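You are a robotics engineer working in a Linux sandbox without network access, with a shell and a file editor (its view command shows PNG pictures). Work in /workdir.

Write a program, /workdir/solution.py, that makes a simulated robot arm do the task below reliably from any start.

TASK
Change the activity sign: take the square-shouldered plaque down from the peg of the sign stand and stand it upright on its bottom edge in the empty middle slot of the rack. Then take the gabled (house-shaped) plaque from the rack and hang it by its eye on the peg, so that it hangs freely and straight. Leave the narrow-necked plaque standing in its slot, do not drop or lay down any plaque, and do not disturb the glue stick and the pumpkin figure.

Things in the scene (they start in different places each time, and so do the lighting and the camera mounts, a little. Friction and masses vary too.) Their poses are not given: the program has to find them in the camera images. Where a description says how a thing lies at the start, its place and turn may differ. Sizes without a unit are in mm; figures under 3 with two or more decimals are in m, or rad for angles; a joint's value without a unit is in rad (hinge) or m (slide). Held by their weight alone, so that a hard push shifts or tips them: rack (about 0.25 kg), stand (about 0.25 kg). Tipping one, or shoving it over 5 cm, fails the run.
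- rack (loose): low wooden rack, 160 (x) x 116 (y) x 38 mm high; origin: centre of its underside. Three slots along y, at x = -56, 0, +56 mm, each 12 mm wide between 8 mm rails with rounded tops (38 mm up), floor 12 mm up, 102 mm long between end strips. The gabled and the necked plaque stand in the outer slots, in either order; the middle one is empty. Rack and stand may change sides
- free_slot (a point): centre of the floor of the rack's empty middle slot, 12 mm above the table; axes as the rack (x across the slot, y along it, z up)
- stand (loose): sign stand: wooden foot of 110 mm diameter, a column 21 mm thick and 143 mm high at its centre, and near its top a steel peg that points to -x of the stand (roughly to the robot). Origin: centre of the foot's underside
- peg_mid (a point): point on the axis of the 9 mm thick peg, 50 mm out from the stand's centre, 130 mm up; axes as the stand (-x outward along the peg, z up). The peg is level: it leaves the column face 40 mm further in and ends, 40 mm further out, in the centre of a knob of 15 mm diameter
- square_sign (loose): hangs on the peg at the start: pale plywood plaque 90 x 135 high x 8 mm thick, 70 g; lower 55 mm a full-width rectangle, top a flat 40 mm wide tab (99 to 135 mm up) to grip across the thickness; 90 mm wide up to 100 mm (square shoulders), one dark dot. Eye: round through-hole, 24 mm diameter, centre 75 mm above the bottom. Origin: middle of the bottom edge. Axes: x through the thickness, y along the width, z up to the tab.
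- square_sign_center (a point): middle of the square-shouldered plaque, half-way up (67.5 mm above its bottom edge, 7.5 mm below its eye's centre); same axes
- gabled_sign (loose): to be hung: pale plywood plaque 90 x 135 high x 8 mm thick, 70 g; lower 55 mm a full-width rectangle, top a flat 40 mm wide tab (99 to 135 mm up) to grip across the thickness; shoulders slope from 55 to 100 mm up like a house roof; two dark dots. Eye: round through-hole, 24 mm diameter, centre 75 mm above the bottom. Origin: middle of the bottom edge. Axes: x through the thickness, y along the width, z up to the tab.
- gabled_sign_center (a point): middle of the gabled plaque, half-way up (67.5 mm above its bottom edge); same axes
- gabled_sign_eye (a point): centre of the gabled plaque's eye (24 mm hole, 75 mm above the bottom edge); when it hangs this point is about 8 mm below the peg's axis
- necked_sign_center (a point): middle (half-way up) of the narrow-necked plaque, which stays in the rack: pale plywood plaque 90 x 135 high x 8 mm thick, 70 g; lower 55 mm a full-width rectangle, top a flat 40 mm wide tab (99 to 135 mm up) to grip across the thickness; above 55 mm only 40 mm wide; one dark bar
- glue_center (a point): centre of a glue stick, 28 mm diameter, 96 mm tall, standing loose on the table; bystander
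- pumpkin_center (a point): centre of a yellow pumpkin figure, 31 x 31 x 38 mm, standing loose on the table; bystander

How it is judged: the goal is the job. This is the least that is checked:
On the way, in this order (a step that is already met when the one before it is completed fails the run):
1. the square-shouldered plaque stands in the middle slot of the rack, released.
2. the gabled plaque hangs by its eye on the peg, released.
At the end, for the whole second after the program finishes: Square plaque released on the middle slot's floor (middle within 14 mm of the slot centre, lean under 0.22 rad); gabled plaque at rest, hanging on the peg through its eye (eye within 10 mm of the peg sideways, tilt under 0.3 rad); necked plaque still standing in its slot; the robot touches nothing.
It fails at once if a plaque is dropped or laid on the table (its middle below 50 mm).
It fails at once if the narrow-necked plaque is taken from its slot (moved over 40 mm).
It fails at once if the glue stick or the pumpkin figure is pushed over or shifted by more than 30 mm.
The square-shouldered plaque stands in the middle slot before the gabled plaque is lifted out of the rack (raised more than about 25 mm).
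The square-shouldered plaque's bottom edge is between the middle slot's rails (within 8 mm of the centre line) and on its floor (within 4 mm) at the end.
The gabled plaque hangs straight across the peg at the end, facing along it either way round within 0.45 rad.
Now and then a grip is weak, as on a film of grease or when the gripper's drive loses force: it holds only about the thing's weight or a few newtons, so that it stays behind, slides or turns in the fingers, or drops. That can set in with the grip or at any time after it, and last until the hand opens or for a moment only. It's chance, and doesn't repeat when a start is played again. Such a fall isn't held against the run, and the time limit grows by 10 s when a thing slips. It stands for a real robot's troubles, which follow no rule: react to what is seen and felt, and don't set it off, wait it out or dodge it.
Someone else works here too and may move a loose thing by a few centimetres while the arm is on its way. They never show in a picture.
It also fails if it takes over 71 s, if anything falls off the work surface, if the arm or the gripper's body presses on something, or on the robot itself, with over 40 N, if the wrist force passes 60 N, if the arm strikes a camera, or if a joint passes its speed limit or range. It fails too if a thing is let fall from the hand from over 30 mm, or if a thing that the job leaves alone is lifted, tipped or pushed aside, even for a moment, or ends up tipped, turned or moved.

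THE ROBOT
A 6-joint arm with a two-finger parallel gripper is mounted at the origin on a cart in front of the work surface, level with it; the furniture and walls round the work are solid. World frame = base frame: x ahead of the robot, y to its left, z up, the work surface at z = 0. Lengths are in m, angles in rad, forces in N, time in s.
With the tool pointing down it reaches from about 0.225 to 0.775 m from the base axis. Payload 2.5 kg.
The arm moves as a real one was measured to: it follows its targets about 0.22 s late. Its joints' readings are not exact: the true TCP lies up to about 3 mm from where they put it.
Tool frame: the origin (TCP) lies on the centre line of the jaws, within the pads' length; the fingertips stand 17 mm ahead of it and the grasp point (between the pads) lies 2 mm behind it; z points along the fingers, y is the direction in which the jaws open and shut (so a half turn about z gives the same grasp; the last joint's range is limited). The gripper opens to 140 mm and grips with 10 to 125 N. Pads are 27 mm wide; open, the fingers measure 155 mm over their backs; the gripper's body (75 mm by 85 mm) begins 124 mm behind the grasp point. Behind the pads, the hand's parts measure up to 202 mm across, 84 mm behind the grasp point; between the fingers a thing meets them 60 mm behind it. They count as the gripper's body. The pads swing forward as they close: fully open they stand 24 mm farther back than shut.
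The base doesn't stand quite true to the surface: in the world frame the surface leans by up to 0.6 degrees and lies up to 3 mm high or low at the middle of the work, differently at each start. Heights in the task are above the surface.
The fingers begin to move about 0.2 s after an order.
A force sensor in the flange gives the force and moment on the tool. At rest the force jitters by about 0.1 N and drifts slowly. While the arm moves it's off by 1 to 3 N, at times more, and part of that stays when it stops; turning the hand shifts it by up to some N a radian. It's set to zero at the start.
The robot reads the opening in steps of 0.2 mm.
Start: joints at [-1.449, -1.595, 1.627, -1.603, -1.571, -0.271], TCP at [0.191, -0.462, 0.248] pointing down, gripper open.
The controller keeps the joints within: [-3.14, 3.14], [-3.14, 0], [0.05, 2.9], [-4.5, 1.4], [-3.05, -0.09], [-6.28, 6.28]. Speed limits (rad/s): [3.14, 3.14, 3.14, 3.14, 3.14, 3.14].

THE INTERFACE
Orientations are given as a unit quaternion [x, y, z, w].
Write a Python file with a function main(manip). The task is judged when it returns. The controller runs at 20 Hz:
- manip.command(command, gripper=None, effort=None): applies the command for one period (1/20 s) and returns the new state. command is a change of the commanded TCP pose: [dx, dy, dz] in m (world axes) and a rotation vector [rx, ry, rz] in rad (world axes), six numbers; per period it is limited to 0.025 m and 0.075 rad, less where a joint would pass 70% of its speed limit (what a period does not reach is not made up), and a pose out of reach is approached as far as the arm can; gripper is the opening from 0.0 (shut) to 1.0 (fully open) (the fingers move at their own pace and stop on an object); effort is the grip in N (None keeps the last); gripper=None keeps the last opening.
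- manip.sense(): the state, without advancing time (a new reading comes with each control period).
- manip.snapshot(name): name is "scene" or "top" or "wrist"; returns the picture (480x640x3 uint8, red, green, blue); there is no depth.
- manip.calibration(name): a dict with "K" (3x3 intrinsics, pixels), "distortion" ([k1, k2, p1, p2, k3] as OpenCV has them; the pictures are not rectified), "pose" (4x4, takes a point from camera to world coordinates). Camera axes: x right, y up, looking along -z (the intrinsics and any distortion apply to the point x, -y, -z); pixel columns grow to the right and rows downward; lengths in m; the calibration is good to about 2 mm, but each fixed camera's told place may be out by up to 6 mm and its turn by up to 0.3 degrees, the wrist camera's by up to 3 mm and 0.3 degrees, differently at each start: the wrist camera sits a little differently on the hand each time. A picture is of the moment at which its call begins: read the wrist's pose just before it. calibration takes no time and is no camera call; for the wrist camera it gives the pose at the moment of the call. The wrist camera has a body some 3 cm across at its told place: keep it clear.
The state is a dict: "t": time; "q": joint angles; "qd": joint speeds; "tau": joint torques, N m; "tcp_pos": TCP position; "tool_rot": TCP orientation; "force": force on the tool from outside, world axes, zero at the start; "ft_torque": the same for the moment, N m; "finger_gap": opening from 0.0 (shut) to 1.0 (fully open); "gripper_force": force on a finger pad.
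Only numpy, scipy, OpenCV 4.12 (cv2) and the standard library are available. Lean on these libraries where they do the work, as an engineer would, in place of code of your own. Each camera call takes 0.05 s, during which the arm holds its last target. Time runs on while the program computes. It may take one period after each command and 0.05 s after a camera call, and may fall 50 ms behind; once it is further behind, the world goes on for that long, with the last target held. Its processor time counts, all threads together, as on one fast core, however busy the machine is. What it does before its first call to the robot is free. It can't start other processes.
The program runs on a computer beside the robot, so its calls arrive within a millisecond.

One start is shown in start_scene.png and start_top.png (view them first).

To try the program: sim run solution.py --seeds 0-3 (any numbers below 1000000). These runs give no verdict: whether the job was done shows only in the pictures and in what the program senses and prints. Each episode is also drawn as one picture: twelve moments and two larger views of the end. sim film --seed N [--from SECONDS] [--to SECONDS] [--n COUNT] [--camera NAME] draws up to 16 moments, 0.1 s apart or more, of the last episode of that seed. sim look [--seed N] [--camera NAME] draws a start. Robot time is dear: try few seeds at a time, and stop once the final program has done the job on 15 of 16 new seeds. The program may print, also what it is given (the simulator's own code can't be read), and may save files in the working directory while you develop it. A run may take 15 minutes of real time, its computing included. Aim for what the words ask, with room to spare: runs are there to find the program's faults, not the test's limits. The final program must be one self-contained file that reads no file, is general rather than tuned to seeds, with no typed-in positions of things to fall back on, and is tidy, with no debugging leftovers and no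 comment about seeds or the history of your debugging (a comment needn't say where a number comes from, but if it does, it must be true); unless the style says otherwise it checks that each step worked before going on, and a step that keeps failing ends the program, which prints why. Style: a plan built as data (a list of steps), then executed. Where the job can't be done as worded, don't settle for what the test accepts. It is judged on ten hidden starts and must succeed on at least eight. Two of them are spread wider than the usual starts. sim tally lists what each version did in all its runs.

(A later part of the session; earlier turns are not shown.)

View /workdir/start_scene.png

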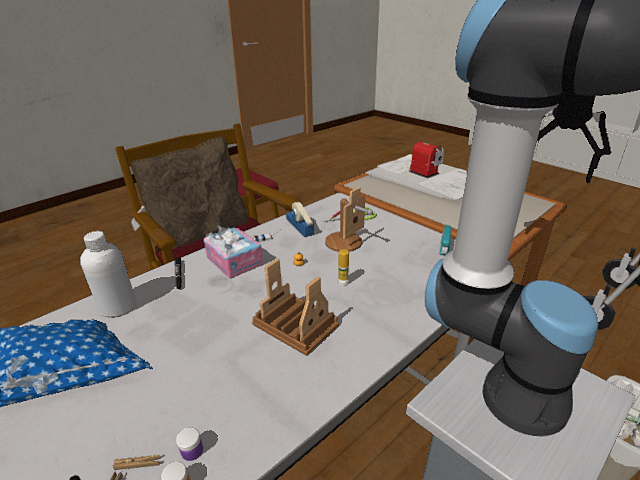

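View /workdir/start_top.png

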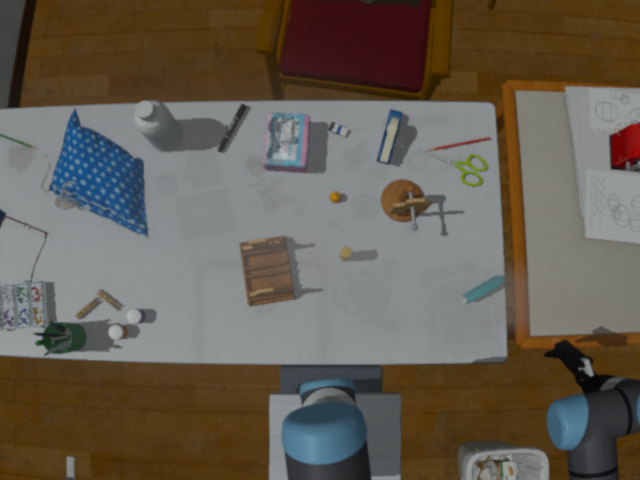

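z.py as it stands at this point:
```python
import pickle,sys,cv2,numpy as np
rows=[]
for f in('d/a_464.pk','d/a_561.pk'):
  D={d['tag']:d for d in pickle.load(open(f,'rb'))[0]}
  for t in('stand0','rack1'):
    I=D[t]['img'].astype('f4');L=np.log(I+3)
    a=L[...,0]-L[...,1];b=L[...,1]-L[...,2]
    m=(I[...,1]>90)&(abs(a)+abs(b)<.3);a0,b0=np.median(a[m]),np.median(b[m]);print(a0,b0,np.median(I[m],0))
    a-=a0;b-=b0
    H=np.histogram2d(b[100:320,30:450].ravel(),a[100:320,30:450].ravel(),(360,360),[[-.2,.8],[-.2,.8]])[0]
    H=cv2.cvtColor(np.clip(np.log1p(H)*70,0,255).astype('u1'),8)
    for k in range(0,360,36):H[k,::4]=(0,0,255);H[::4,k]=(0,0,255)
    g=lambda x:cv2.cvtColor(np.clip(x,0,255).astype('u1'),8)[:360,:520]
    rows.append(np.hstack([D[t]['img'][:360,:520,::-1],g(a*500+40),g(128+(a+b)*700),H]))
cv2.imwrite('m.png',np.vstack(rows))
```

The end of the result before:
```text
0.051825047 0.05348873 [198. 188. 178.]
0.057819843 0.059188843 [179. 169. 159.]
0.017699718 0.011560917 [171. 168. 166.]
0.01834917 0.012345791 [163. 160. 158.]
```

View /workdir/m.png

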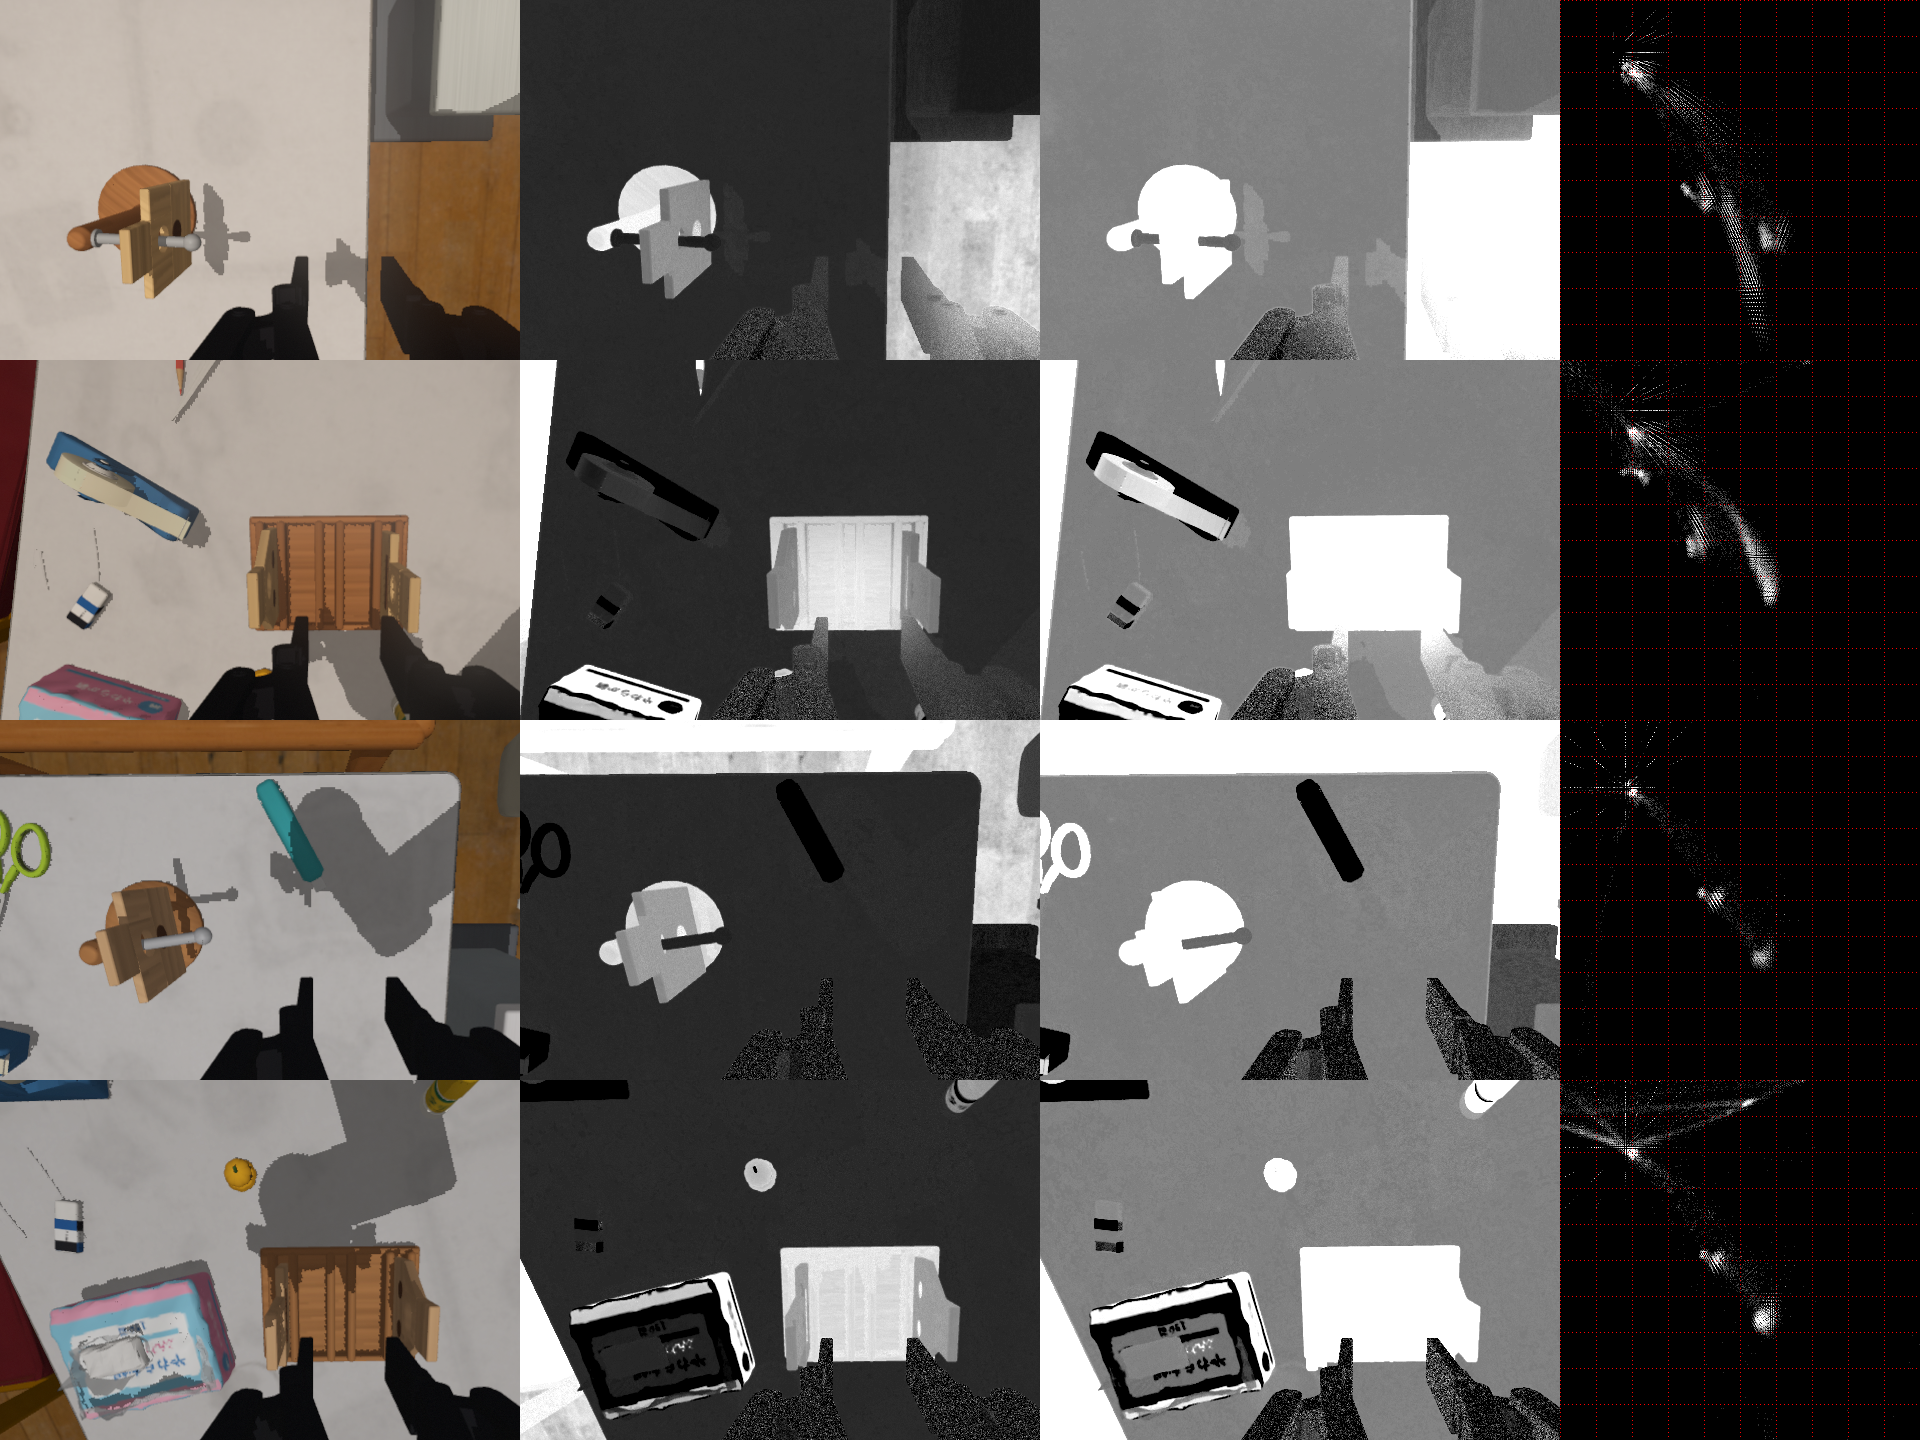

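```bash
cd /workdir; cat > vis.py <<'E'
"""Change the activity sign: square plaque from peg to rack, gabled plaque from rack to peg.

Things are found coarsely by colour, then their known shapes are fitted to the edges in wrist
pictures. The job is the list PLAN at the end of this file; main() executes it step by step.
Poses are 4x4 matrices, lengths are in metres unless said otherwise.
"""
from collections import namedtuple
from itertools import product

import cv2
import numpy as np
from scipy.spatial.transform import Rotation

cv2.setNumThreads(1)

# ---------------------------------------------------------------- poses


def pose(x=0.0, y=0.0, z=0.0, rx=0.0, ry=0.0, rz=0.0):
    """Pose from a position and a rotation vector."""
    T = np.eye(4)
    T[:3, :3] = cv2.Rodrigues(np.array([rx, ry, rz], float))[0]
    T[:3, 3] = x, y, z
    return T


def vector(T):
    """Inverse of pose()."""
    return np.r_[T[:3, 3], Rotation.from_matrix(T[:3, :3]).as_rotvec()]


def between(A, B):
    """Pose B in the frame of A, as a six-vector."""
    return vector(inv(A) @ B)


def apply(T, points):
    return points @ T[:3, :3].T + T[:3, 3]


def heading(T):
    return np.arctan2(T[1, 0], T[0, 0])


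def level(T):
    """The same place and heading, without lean."""
    return pose(*T[:3, 3], rz=heading(T))


inv = np.linalg.inv
norm = np.linalg.norm

# ---------------------------------------------------------------- shapes

GREY, PLY, WOOD, BLACK, OTHER = range(5)  # what a pixel shows; table and steel are both grey

PEG_Z, PEG_MID, KNOB_X = 0.130, 0.050, 0.090
EYE_Z, EYE_PLAY = 0.075, 0.0075
SLOT_PITCH, SLOT_FLOOR, RAIL_TOP = 0.056, 0.012, 0.038


def box(xs, ys, zs):
    return np.array(list(product(xs, ys, zs))) / 1000


def ring(radius, z, count=32):
    a = np.linspace(0, 2 * np.pi, count, endpoint=False)
    return np.c_[radius * np.cos(a), radius * np.sin(a), np.full(count, z)] / 1000


def ball(radius):
    return np.vstack([ring(radius * np.cos(a), radius * np.sin(a), 16)
                      for a in np.linspace(-1.4, 1.4, 9)])


def slab(*rows):
    """Convex piece of a plaque from (half width, height) rows, in mm."""
    return np.vstack([box((-3.8, 3.8), (-w, w), (z,)) for w, z in rows])


# A shape is a list of (material, corners of a convex part).
TAB = slab((19.8, 54), (19.8, 134.8))
SQUARE = [(PLY, slab((44.8, 0.2), (44.8, 99.8))), (PLY, TAB)]
GABLED = [(PLY, slab((44.8, 0.2), (44.8, 55), (19.8, 100))), (PLY, TAB)]
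NECKED = [(PLY, slab((44.8, 0.2), (44.8, 54.8))), (PLY, TAB)]
RACK = [(WOOD, box((-79.6, 79.6), (-57.8, 57.8), (0.5, 11.6)))]
RACK += [(WOOD, box((-77, 77), (51 * s, 57.6 * s), (12, 27))) for s in (-1, 1)]
RACK += [(WOOD, np.vstack([box((x - 4, x + 4), (-51, 51), (12, 34)),
                           box((x - 2, x + 2), (-51, 51), (37.6,))]))
         for x in (-66, -46, -10, 10, 46, 66)]
STAND = [(WOOD, np.vstack([ring(55, 0.5), ring(55, 11)])),
         (WOOD, np.vstack([ring(10.5, 12, 16), ball(10.5) + [0, 0, 0.1325]])),
         (GREY, np.vstack([ring(4.5, -16, 16), ring(4.5, -90, 16)])[:, ::-1] + [0, 0, PEG_Z]),
         (GREY, ball(7.5) + [-KNOB_X, 0, PEG_Z])]


def pads(gap):
    """The two fingertips in the tool frame, for small openings."""
    return [(BLACK, box((-13.5, 13.5), (s * gap * 500, s * (gap * 500 + 7.5)), (-20, 17)))
            for s in (-1, 1)]


def linkage(gap):
    """Generous hulls round the fingers behind their tips, in the tool frame."""
    g = gap * 500
    return [(BLACK, np.vstack([box((-15, 15), (s * g, s * (g + 28)), (-12,)),
                               box((-20, 20), (s * g, s * (g + 62)), (-50,)),
                               box((-22, 22), (s * g, s * (g + 62)), (-120,))]))
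            for s in (-1, 1)]


# ---------------------------------------------------------------- vision


class View:
    """A picture with its camera and the material seen at each pixel."""

    def __init__(self, image, calibration, camera, wood_from=0.285):
        self.K, self.k1 = calibration["K"], calibration["distortion"][0]
        self.camera = camera
        self.image = image.astype(np.float32)
        red, green, blue = cv2.split(cv2.log(self.image + 3))
        warm, yellow = red - green, green - blue
        sub = np.s_[::6, ::6]
        table = (green[sub] > np.log(70)) & (abs(warm[sub]) + abs(yellow[sub]) < 0.3)
        warm -= np.median(warm[sub][table])
        yellow -= np.median(yellow[sub][table])
        self.light = red - np.median(red[sub][table])
        self.label = np.full(warm.shape, OTHER, np.uint8)
        self.label[(abs(warm) < 0.1) & (abs(yellow) < 0.15)] = GREY
        self.label[(warm >= 0.1) & (yellow > 0.1) & (yellow < 0.5)] = PLY
        self.label[(warm >= wood_from) & (yellow > 0.15) & (yellow < 2 * warm)] = WOOD
        self.label[self.light < np.log(0.2)] = BLACK

    def project(self, T, points):
        p = apply(inv(self.camera) @ T, points) * [1, -1, -1]
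        u = p[:, :2] / p[:, 2:]
        u *= 1 + self.k1 * np.minimum((u * u).sum(1, keepdims=True), 1)
        return u * self.K.diagonal()[:2] + self.K[:2, 2]

    def paint(self, canvas, shape, T, value, thickness=0):
        """Draws a shape's silhouette; value maps a part's material to a pixel value."""
        for material, corners in shape:
            hull = cv2.convexHull((self.project(T, corners) * 16).astype(np.int32))
            cv2.fillConvexPoly(canvas, hull, value(material), shift=4)
            if thickness:
                cv2.polylines(canvas, [hull], True, value(material), thickness, shift=4)

    def without(self, shape, T):
        """A copy in which whatever lies behind the given shape counts as hidden."""
        other = copy(self)
        other.label = self.label.copy()
        self.paint(other.label, shape, T, lambda _: BLACK, thickness=3)
        return other

    def evidence(self, material):
        """+1 where the material is seen, -1 where it is not, 0 where that cannot be told."""
        table = np.float32([-1, -1, -1, 0, -0.5])
        table[PLY] = 0
        table[material] = 1
        return table[self.label]


from copy import copy


def sample(image, uv, mode=cv2.INTER_LINEAR, outside=0):
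    return cv2.remap(image, uv.astype(np.float32), None, mode, borderValue=outside)


def find_footprint(view, half_x, half_y, round_, centre, reach, headings):
    """Best match of a wooden disc or rectangle on the table near centre: (pose, score 0..1)."""
    cell, height, rim = 0.003, 0.012, 0.015
    n = int((np.hypot(half_x, half_y) + rim) / cell)
    m = int(reach / cell)
    axis = np.arange(-m - n, m + n + 1) * cell
    X, Y = np.meshgrid(axis + centre[0], axis + centre[1], indexing="ij")
    uv = view.project(np.eye(4), np.c_[X.ravel(), Y.ravel(), np.full(X.size, height)])
    plan = sample(view.evidence(WOOD), uv.reshape(*X.shape, 2))
    x, y = np.mgrid[-n:n + 1, -n:n + 1] * cell
    best = (-np.inf, None)
    for a in headings:
        u, v = x * np.cos(a) + y * np.sin(a), y * np.cos(a) - x * np.sin(a)
        out = np.hypot(u, v) - half_x if round_ else np.maximum(abs(u) - half_x, abs(v) - half_y)
        inner, outer = out < 0, (out >= 0) & (out < rim)
        template = np.float32(inner / inner.sum() - outer / outer.sum()) / 2
        _, score, _, (j, i) = cv2.minMaxLoc(cv2.matchTemplate(plan, template, cv2.TM_CCORR))
        if score > best[0]:
            best = (score, pose(X[i + n, j + n], Y[i + n, j + n], rz=a))
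    return best[1], best[0]


def best_overlap(view, shape, candidates):
    """The candidate pose whose silhouette covers the shape's material best: (pose, score)."""
    material = shape[0][0]
    evidence = view.evidence(material)
    if material == PLY:
        evidence[view.label == WOOD] = -1
    canvas = np.zeros_like(view.label)
    scores = []
    for T in candidates:
        canvas[:] = 0
        view.paint(canvas, shape, T, lambda m: int(m == material))
        x, y, w, h = cv2.boundingRect(canvas)
        window = np.s_[y:y + h, x:x + w]
        scores.append(float((evidence[window] * canvas[window]).sum()))
    best = int(np.argmax(scores))
    return candidates[best], scores[best]


def outline(view, shape, T, above):
    """Points on the silhouette: (points on the shape, outward image normals, materials)."""
    hulls = []
    for material, corners in shape:
        uv = view.project(T, corners)
        order = cv2.convexHull(uv.astype(np.float32), returnPoints=False).ravel()
        order = np.r_[order, order[0]]
        sides = np.diff(uv[order], axis=0)
        lengths = norm(sides, axis=1) + 1e-9
        hulls.append((material, corners[order], uv[order][:-1], lengths,
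                      sides[:, ::-1] * [1, -1] / lengths[:, None]))
    result = []
    for hull in hulls:
        material, corners, _, lengths, normals = hull
        ends = np.r_[0, np.cumsum(lengths)]
        along = np.arange(1, ends[-1], 2.5)
        side = np.searchsorted(ends, along) - 1
        share = ((along - ends[side]) / lengths[side])[:, None]
        points = corners[side] * (1 - share) + corners[side + 1] * share
        beyond = view.project(T, points) + 1.5 * normals[side]
        keep = points[:, 2] > above
        for other in hulls:
            if other is not hull and (other[0] == material or other[0] == GREY):
                keep &= (beyond @ other[4].T - (other[2] * other[4]).sum(1)).max(1) > 0
        result.append((points[keep], normals[side][keep], np.full(keep.sum(), material)))
    return [np.concatenate(column) for column in zip(*result)]


def find_edges(view, uv, normals, materials, window):
    """Searches along the normals. Returns offsets in pixels, found flags and visible flags."""
    steps = np.arange(-window - 3, window + 4)
    line = uv[:, None] + steps[None, :, None] * normals[:, None]
    label = sample(view.label, line, cv2.INTER_NEAREST, BLACK)
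    colour = sample(view.image, line)
    own = materials[:, None]
    inside = label == own
    outside = np.where(own == WOOD, label == GREY, ~inside & (label != BLACK))
    if materials[0] == BLACK:
        inside = sample(view.light, line) < np.log(0.36)
        outside = ~inside

    def at(array, k):
        return array[:, 3 + k:array.shape[1] - 3 + k]

    valid = at(inside, -1) & at(inside, -2) & at(inside, -3) & at(outside, 2) & at(outside, 3)
    contrast = norm(at(colour, 1) - at(colour, -1), axis=2)
    score = valid * (contrast + 5) / (1 + (steps[3:-3] / window) ** 2)
    rows, k = np.arange(len(uv)), score.argmax(1)
    patch = colour[rows[:, None], k[:, None] + np.arange(1, 6)]
    change = patch[:, 0] - patch[:, -1]
    cover = ((patch[:, 1:-1] - patch[:, -1:]) * change[:, None]).sum(2)
    cover = np.clip(cover / ((change ** 2).sum(1, keepdims=True) + 1), 0, 1)
    offsets = k - window - 1.5 + cover.sum(1)
    visible = (label[:, window:window + 7] != BLACK).all(1) | (materials == BLACK)
    return offsets, valid[rows, k] & visible, visible


Fit = namedtuple("Fit", "pose support")


def fit(views, shape, start, spread, prior=None, above=-np.inf, windows=(8, 5, 3, 3)):
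    """Fits a shape's pose to the edges in the views, by robust Gauss-Newton steps.

    spread is the standard deviation of the pose about prior, in the shape's own axes.
    support is the share of the visible outline that lies on an edge, in the worst view.
    """
    prior = start if prior is None else prior
    stiffness = 1 / np.square(spread)
    T = start
    for window in windows:
        matches = []
        for view in views:
            points, normals, materials = outline(view, shape, T, above)
            uv = view.project(T, points)
            offsets, found, visible = find_edges(view, uv, normals, materials, window)
            base = (uv * normals).sum(1)
            slope = np.stack([((view.project(T @ pose(*d), points) * normals).sum(1) - base) / 1e-5
                              for d in np.eye(6) * 1e-5], axis=1)
            matches.append((slope[found], offsets[found], max(visible.sum(), 30)))
        J, r = (np.concatenate([m[i] for m in matches]) for i in (0, 1))
        pull, step = between(T, prior), np.zeros(6)
        for scale in (window / 2, window / 3, window / 4, window / 5):
            weight = 0.5 / (1 + ((r - J @ step) / scale) ** 2)
            step = np.linalg.solve((J.T * weight) @ J + np.diag(stiffness),
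                                   (J.T * weight) @ r + stiffness * pull)
        T = T @ pose(*step)
    return Fit(T, min((abs(r - J @ step) < 1.3).sum() / count for J, r, count in matches))
E
cat > t1.py <<'E'
import pickle,time,sys
from vis import *
np.set_printoptions(precision=4,suppress=True,linewidth=200)
def hand(s):
    T=np.eye(4);T[:3,:3]=Rotation.from_quat(s['tool_rot']).as_matrix();T[:3,3]=s['tcp_pos'];return T
def draw(v,items,size=(240,170),z=4):
    P=np.vstack([v.project(T,np.vstack([c for _,c in sh])) for sh,T in items]);c=(P.max(0)+P.min(0))/2
    x,y=np.clip(c-np.array(size)/2,0,np.array([640,480])-size).astype(int)
    im=cv2.resize(v.image[y:y+size[1],x:x+size[0],::-1].astype('u1'),None,fx=z,fy=z,interpolation=cv2.INTER_CUBIC)
    for sh,T in items:
        p,n,m=outline(v,sh,T,-9);uv=v.project(T,p);o,f,vis=find_edges(v,uv,n,m,3)
        for u,oo,ff,vv in zip(uv,o,f,vis):
            cv2.circle(im,tuple(((u-[x,y]+.5)*z-.5).round().astype(int).tolist()),1,(255,0,0) if not vv else (0,0,255) if not ff else (0,255,0) if abs(oo)<.7 else (0,255,255),-1)
    return im
if __name__=='__main__':
 for k,f in enumerate(('d/a_464.pk','d/a_561.pk')):
    D={d['tag']:d for d in pickle.load(open(f,'rb'))[0]}
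    t=time.time();top=View(D['top']['img'],D['top']['cal'],D['top']['cal']['pose'],.15)
    S,sc=find_footprint(top,.055,.055,True,(.55,0),.45,[0]);Rk,sc2=find_footprint(top,.08,.058,False,(.55,0),.45,np.arange(-.8,.81,.1));print(vector(S),sc,vector(Rk),sc2,time.time()-t)
    for grp in(['stand0','stand1'],['rack0','rack2']):
        vs=[View(D[t]['img'],D[t]['cal'],inv(hand(D[t]['s']))@D[t]['cal']['pose']) for t in grp]
        F=fit(vs,pads(.042),np.eye(4),[.003]*3+[1e-5]*3,above=-.008);print('fingers',vector(F.pose),F.support)
    fi=draw(vs[0],[(pads(.042),F.pose)])
    mount=inv(F.pose)@vs[0].camera
    V={t:View(d['img'],d['cal'],hand(d['s'])@mount).without(pads(.042)+linkage(.042),hand(d['s'])) for t,d in D.items() if t[:-1] in('stand','rack') and t[-1]!='T'}
    t=time.time();S,sc=find_footprint(V['stand0'],.055,.055,True,S[:2,3],.07,[0]);print(vector(S),sc)
    hang=lambda s:pose(-s,0,PEG_Z-EYE_Z-EYE_PLAY)
    P,sc=best_overlap(V['stand0'],SQUARE,[S@pose(rz=a)@hang(s) for a in np.arange(-.7,.71,.07) for s in np.arange(.02,.081,.006)]);print(vector(P),sc,time.time()-t)
    S=pose(*S[:3,3],rz=heading(P));ims=[]
    for g in('0','1','2','01','012'):
        t=time.time();vs=[V['stand'+i] for i in g]
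        p=fit(vs,SQUARE,P,[.01,.01,.004,.05,.05,.1]);s=fit([v.without(SQUARE,p.pose) if 0 else v for v in vs],STAND,S,[.01,.01,.004,.006,.006,.2])
        print(g,vector(s.pose),'%.2f'%s.support,between(s.pose,p.pose@pose(z=EYE_Z)),'%.2f'%p.support,'%.2f'%(time.time()-t))
    ims=[draw(v,[(STAND,s.pose),(SQUARE,p.pose)]) for v in vs]
    R,sc=find_footprint(V['rack0'],.08,.058,False,Rk[:2,3],.07,heading(Rk)+np.arange(-.4,.41,.05));print(vector(R),sc)
    for g in('0','1','2','01','012'):
        vs=[V['rack'+i] for i in g];r=fit(vs,RACK,R,[.01,.01,.004,.006,.006,.2]);print(g,vector(r.pose),r.support)
    it=[(RACK,r.pose)]
    for x in(-1,1):
        c=[r.pose@pose(x*.056,y,.012,ry=a) for y in(-.004,0,.004) for a in np.arange(-.18,.19,.045)]
        res=[best_overlap(vs[0],sh,c) for sh in(GABLED,NECKED)];i=int(res[1][1]>res[0][1]);sh=(GABLED,NECKED)[i]
        p=fit(vs,sh,res[i][0],[.002,.005,.003,.01,.1,.03],above=.03);print([q[1] for q in res],between(r.pose,p.pose),p.support);it.append((sh,p.pose))
    ims+=[draw(v,it) for v in vs];ims[2]=fi if k else ims[2]
    cv2.imwrite(f'm{k}.png',np.hstack([np.vstack(ims[:3]),np.vstack(ims[3:])]))
E
python3 t1.py
```

View /workdir/m1.png

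```text
[0.469 0.273 0.    0.    0.    0.   ] 0.8257537484169006 [ 0.574 -0.102  0.     0.     0.     0.3  ] 0.8390642404556274 0.06073403358459473
fingers [-0.0026 -0.0019 -0.0022  0.      0.     -0.    ] 0.9864864864864865
fingers [-0.0026 -0.0019 -0.0021  0.      0.     -0.    ] 0.9864864864864865
[0.472 0.267 0.    0.    0.    0.   ] 0.5175075531005859
[ 0.4161  0.2709  0.0475  0.      0.     -0.07  ] 4588.0 0.025343894958496094
0 [ 0.474   0.2702 -0.0004  0.0021  0.0104 -0.0419] 0.54 [-0.0583  0.0006  0.1205  0.0003 -0.0059 -0.0075] 0.90 0.01
1 [ 0.4744  0.2687 -0.0039 -0.001   0.0004 -0.0679] 0.68 [-0.0583 -0.002   0.1266  0.0077  0.0079  0.0243] 0.95 0.01
2 [ 0.474   0.2677 -0.0046 -0.0036 -0.0057 -0.0453] 0.72 [-0.0579 -0.0008  0.1266  0.0048  0.0152  0.0031] 0.96 0.01
01 [ 0.4743  0.2691 -0.0035 -0.0023  0.0076 -0.0582] 0.48 [-0.0591 -0.0004  0.1252  0.0045 -0.0014  0.0111] 0.83 0.01
012 [ 0.4743  0.2685 -0.0038 -0.0019  0.0015 -0.0683] 0.35 [-0.0585 -0.0019  0.1262  0.0048  0.0066  0.0242] 0.62 0.02
[ 0.58  -0.108  0.     0.     0.     0.3  ] 0.6789414286613464
0 [ 0.5807 -0.1081 -0.004   0.0011  0.001   0.2786] 0.789272030651341
1 [ 0.5809 -0.1092 -0.0026  0.0012  0.0003  0.2791] 0.7791164658634538
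2 [ 0.5806 -0.1098 -0.0042  0.0014 -0.      0.2782] 0.7095435684647303
01 [ 0.5807 -0.1088 -0.0026  0.0004  0.0003  0.2802] 0.7782258064516129
012 [ 0.5807 -0.1091 -0.0023  0.0011 -0.0007  0.2813] 0.7058823529411765
[2352.0, 2556.0] [-0.056   0.0018  0.0133  0.002   0.0064 -0.0011] 0.72
[4559.0, 3919.5] [ 0.0558 -0.0013  0.0132  0.0017  0.0103 -0.0048] 0.6909090909090909
[ 0.562 -0.264  0.     0.     0.     0.   ] 0.8435163497924805 [ 0.586  0.144  0.     0.     0.    -0.3  ] 0.9167838096618652 0.04375576972961426
fingers [-0.0029  0.0009 -0.003   0.      0.     -0.    ] 0.972972972972973
fingers [-0.0029  0.0009 -0.0029  0.      0.     -0.    ] 0.9594594594594594
[ 0.559 -0.264  0.     0.     0.     0.   ] 0.4062824547290802
[ 0.5273 -0.2685  0.0475  0.      0.      0.14  ] 5457.5 0.02524089813232422
0 [ 0.5634 -0.2613 -0.001   0.0026  0.0069  0.1483] 0.60 [-0.0381 -0.0005  0.1233  0.0032 -0.016  -0.003 ] 0.94 0.01
1 [ 0.5631 -0.2623 -0.0039  0.0011  0.0003  0.1363] 0.58 [-0.0376 -0.0017  0.1274  0.011  -0.0005  0.0148] 0.89 0.01
2 [ 0.5623 -0.2628 -0.0053 -0.0001 -0.0017  0.1483] 0.55 [-0.0375 -0.0007  0.1252  0.0053 -0.0024  0.003 ] 0.87 0.01
01 [ 0.5631 -0.2621 -0.0026 -0.0006  0.0097  0.1408] 0.54 [-0.0385 -0.0004  0.1255  0.0067 -0.0202  0.0053] 0.76 0.02
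012 [ 0.5629 -0.2625 -0.0031  0.0021  0.0026  0.1297] 0.47 [-0.0376 -0.0008  0.1256 -0.0014 -0.003   0.022 ] 0.74 0.02
[ 0.583  0.147  0.     0.     0.    -0.25 ] 0.6356515288352966
0 [ 0.583   0.1457 -0.0004  0.0022 -0.0002 -0.2803] 0.7717842323651453
1 [ 0.5829  0.1444 -0.001   0.0028 -0.0002 -0.2781] 0.7949790794979079
2 [ 0.5818  0.1435 -0.0018  0.0025 -0.0007 -0.2806] 0.7641509433962265
01 [ 0.5829  0.145  -0.0002  0.0005 -0.001  -0.2783] 0.7024793388429752
012 [ 0.5827  0.1447  0.0004  0.0013 -0.0018 -0.2765] 0.441747572815534
[2752.0, 2526.0] [-0.0567 -0.0035  0.0131  0.0058  0.0016 -0.0024] 0.6166666666666667
[2877.0, 3462.5] [ 0.0559  0.0031  0.0141  0.0034  0.0008 -0.0053] 0.6976744186046512
```

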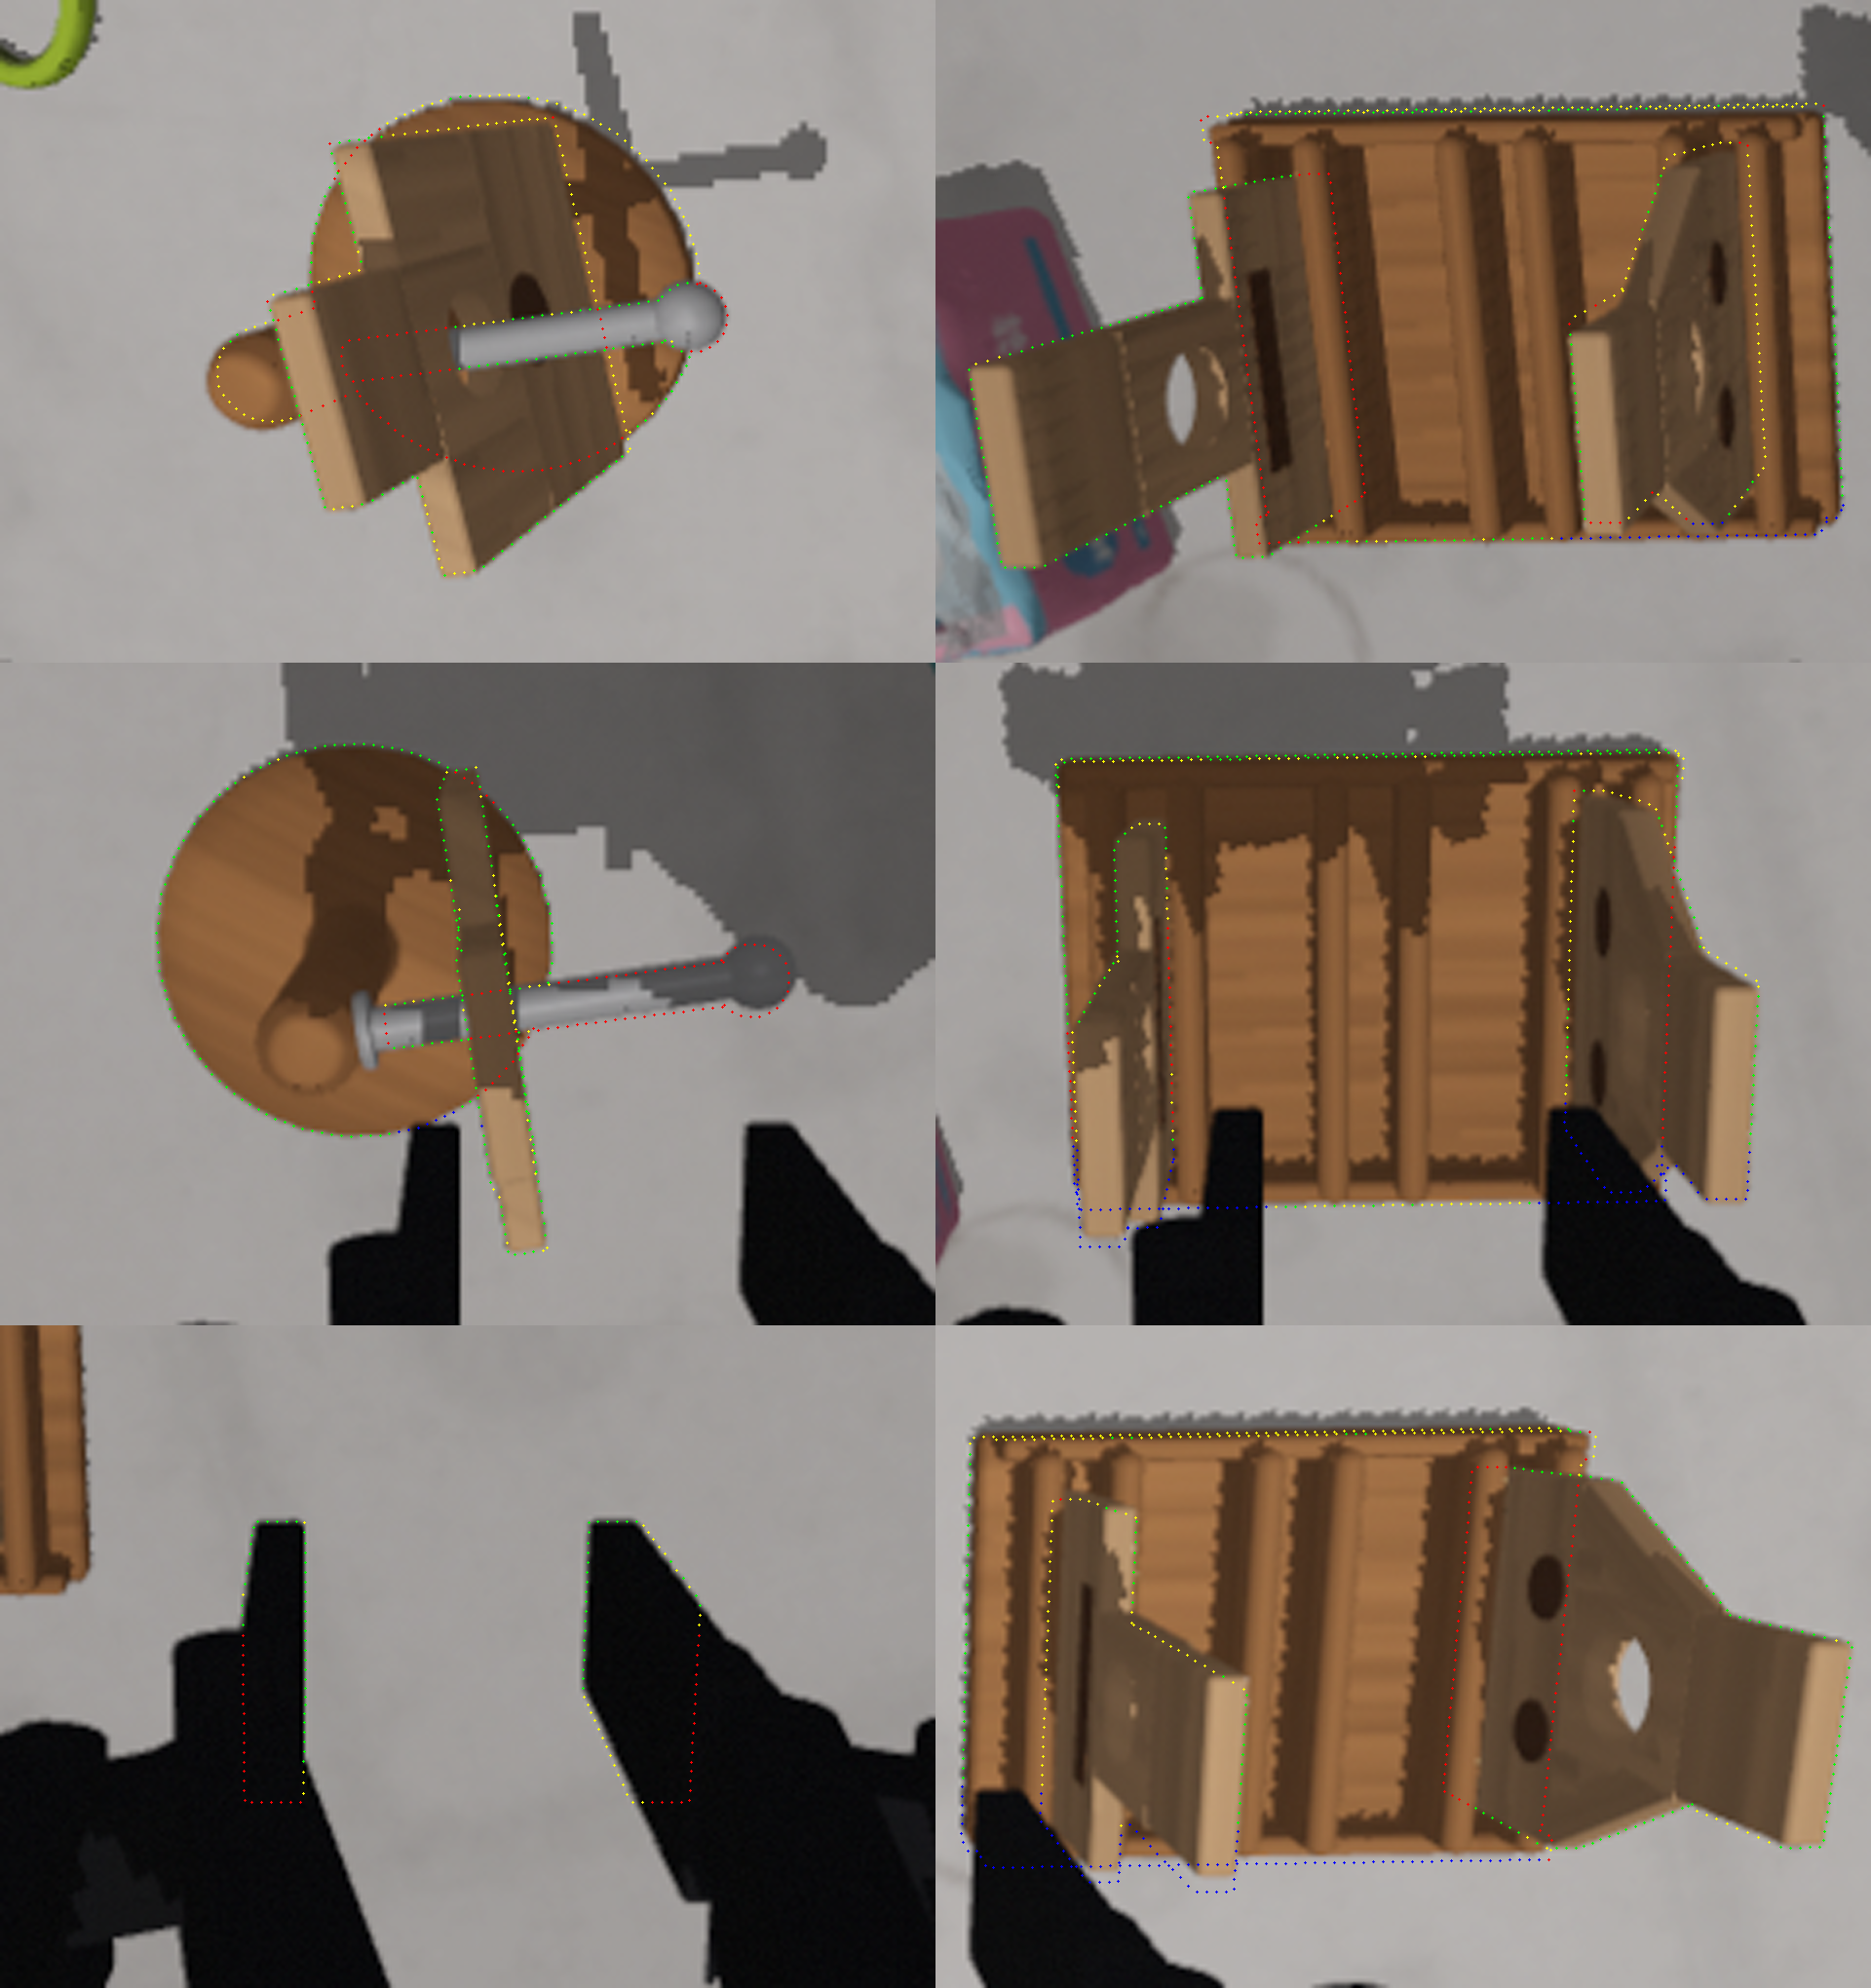

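```bash
cd /workdir; cat > ba.py <<'E'
from t1 import *
from scipy.optimize import least_squares
def shapes(g):
    foot,ctop,strip,sx,e,fr,ry,top,rx=g
    S=[(WOOD,np.vstack([ring(fr,.5),ring(fr,foot)])),(WOOD,np.vstack([ring(10.5,12,16),ball(10.5)+[0,0,ctop/1000-.0105]]))]+STAND[2:]
    R=[(WOOD,box((-rx,rx),(-ry,ry),(.5,11.6)))]+[(WOOD,box((-sx,sx),(51*s,(ry-.2)*s),(12,strip))) for s in(-1,1)]+RACK[3:]
    sl=lambda *rows:np.vstack([box((-4+e,4-e),(-w+e,w-e),(z,)) for w,z in rows])
    T=(PLY,sl((20,54),(20,top)))
    return dict(st=S,rk=R,sq=[(PLY,sl((45,e),(45,100-e))),T],ga=[(PLY,sl((45,e),(45,55),(20,100))),T],ne=[(PLY,sl((45,e),(45,55-e))),T])
for f,init in(('d/a_464.pk',dict(st=(.4743,.2691,-.0035,0,0,-.058),rk=(.5807,-.1088,-.0026,0,0,.28),sq=.059,ga=1,F=(-.0026,-.0019,-.0022))),('d/a_561.pk',dict(st=(.5631,-.2621,-.0026,0,0,.14),rk=(.5829,.145,0,0,0,-.278),sq=.038,ga=-1,F=(-.0029,.0009,-.003)))):
    D={d['tag']:d for d in pickle.load(open(f,'rb'))[0]}
    m0=inv(pose(*init['F']))@inv(hand(D['start']['s']))@D['start']['cal']['pose']
    V={t:View(d['img'],d['cal'],hand(d['s'])@m0).without(pads(.042)+linkage(.042),hand(d['s'])) for t,d in D.items() if t[:-1] in('stand','rack') and t[-1]!='T'}
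    K0=D['start']['cal']['K']
    P=dict(st=pose(*init['st']),rk=pose(*init['rk']));P['sq']=P['st']@pose(-init['sq'],0,.05);P['ga']=P['rk']@pose(init['ga']*.056,0,.012);P['ne']=P['rk']@pose(-init['ga']*.056,0,.012)
    names=list(P);g0=np.array([11,143,27,77,.2,55,57.8,134.8,79.6]);x=np.zeros(30+4+len(g0))
    def setup(x):
        for t,v in V.items():
            v.camera=hand(D[t]['s'])@pose(.0135,0,.017,*x[30:33])@pose(-.0135,0,-.017)@m0;v.K=K0.copy();v.K[[0,1],[0,1]]*=1+x[33]
        return {n:P[n]@pose(*x[6*i:6*i+6]) for i,n in enumerate(names)},shapes(g0+x[34:]*1000)
    sig=np.r_[np.tile([.02]*3+[.03]*3,5),[.01]*3,1e-2,.005,.005,.01,.005,.001,.001,.001,1e-5,.001]
    for it,w in enumerate((6,4,3,3,3)):
        T,S=setup(x);M=[]
        for t,v in V.items():
            for n in(('st','sq') if t[0]=='s' else('rk','ga','ne')):
                p,nr,m=outline(v,S[n],T[n],.03 if n in('ga','ne') else -9);uv=v.project(T[n],p);o,fo,_=find_edges(v,uv,nr,m,w)
                C=np.vstack([c for _,c in S[n]]);p=p[fo]
                # each point as a blend of the two corners it lies between
                A=[];off=0;idx=[]
                for _,c in S[n]:
                    h=cv2.convexHull(v.project(T[n],c).astype('f4'),returnPoints=False).ravel()+off;idx+=list(zip(h,np.roll(h,-1)));off+=len(c)
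                idx=np.array(idx);a,b=C[idx[:,0]],C[idx[:,1]];s=np.clip(((p[:,None]-a)*(b-a)).sum(2)/(((b-a)**2).sum(1)+1e-18),0,1)
                j=norm(a+s[...,None]*(b-a)-p[:,None],axis=2).argmin(1)
                M.append((v,n,idx[j],s[np.arange(len(p)),j][:,None],nr[fo],(uv*nr).sum(1)[fo]+o[fo]))
        def res(x):
            T,S=setup(x);r=[]
            for v,n,ij,s,nr,d in M:
                C=np.vstack([c for _,c in S[n]]);r.append((v.project(T[n],C[ij[:,0]]*(1-s)+C[ij[:,1]]*s)*nr).sum(1)-d)
            return np.r_[np.concatenate(r),x/sig*.3]
        o=least_squares(res,x,loss='cauchy',f_scale=.5,x_scale=sig);x=o.x
    T,S=setup(x);print('mad',np.median(abs(o.fun)),'cam',x[30:34],'geom',g0+x[34:]*1000)
    print(vector(T['st']),vector(T['rk']),between(T['st'],T['sq']@pose(z=.075)),between(T['rk'],T['ga']),between(T['rk'],T['ne']),sep='\n')
ims=[draw(v,[(S[n],T[n]) for n in(('st','sq') if t[0]=='s' else('rk','ga','ne'))]) for t,v in V.items()]
cv2.imwrite(f'm1.png',np.hstack([np.vstack(ims[:3]),np.vstack(ims[3:])]))
E
python3 ba.py
```

View /workdir/m1.png

```text
mad 0.14337853026023595 cam [0.0004 0.0021 0.0066 0.0029] geom [  7.8378 145.6516  23.2879  77.3824   0.3438  54.8704  57.8347 134.8011  79.8633]
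[ 0.4746  0.2679 -0.0021 -0.0007  0.0056 -0.0564]
[ 0.5809 -0.109  -0.0024  0.0261  0.002   0.2718]
[-0.0591 -0.0005  0.1236  0.0016  0.0004  0.0046]
[ 0.056  -0.0018  0.0126 -0.0226  0.0096  0.0036]
[-0.0558  0.0022  0.0128 -0.024   0.0057 -0.0016]
mad 0.18754512049810046 cam [-0.0027  0.0004  0.0073  0.0055] geom [  6.3517 144.7069  25.7785  76.0991   0.3114  54.9623  57.383  134.8028  79.8804]
[ 0.5626 -0.2622 -0.0016  0.0075 -0.0027  0.1373]
[ 0.5822  0.145   0.0007  0.0525 -0.0157 -0.2871]
[-0.0366 -0.0002  0.1226 -0.0003  0.0026  0.0036]
[-0.0558 -0.002   0.0123 -0.0462  0.0054 -0.0004]
[ 0.0559  0.0031  0.0115 -0.0477  0.0096  0.0015]
```

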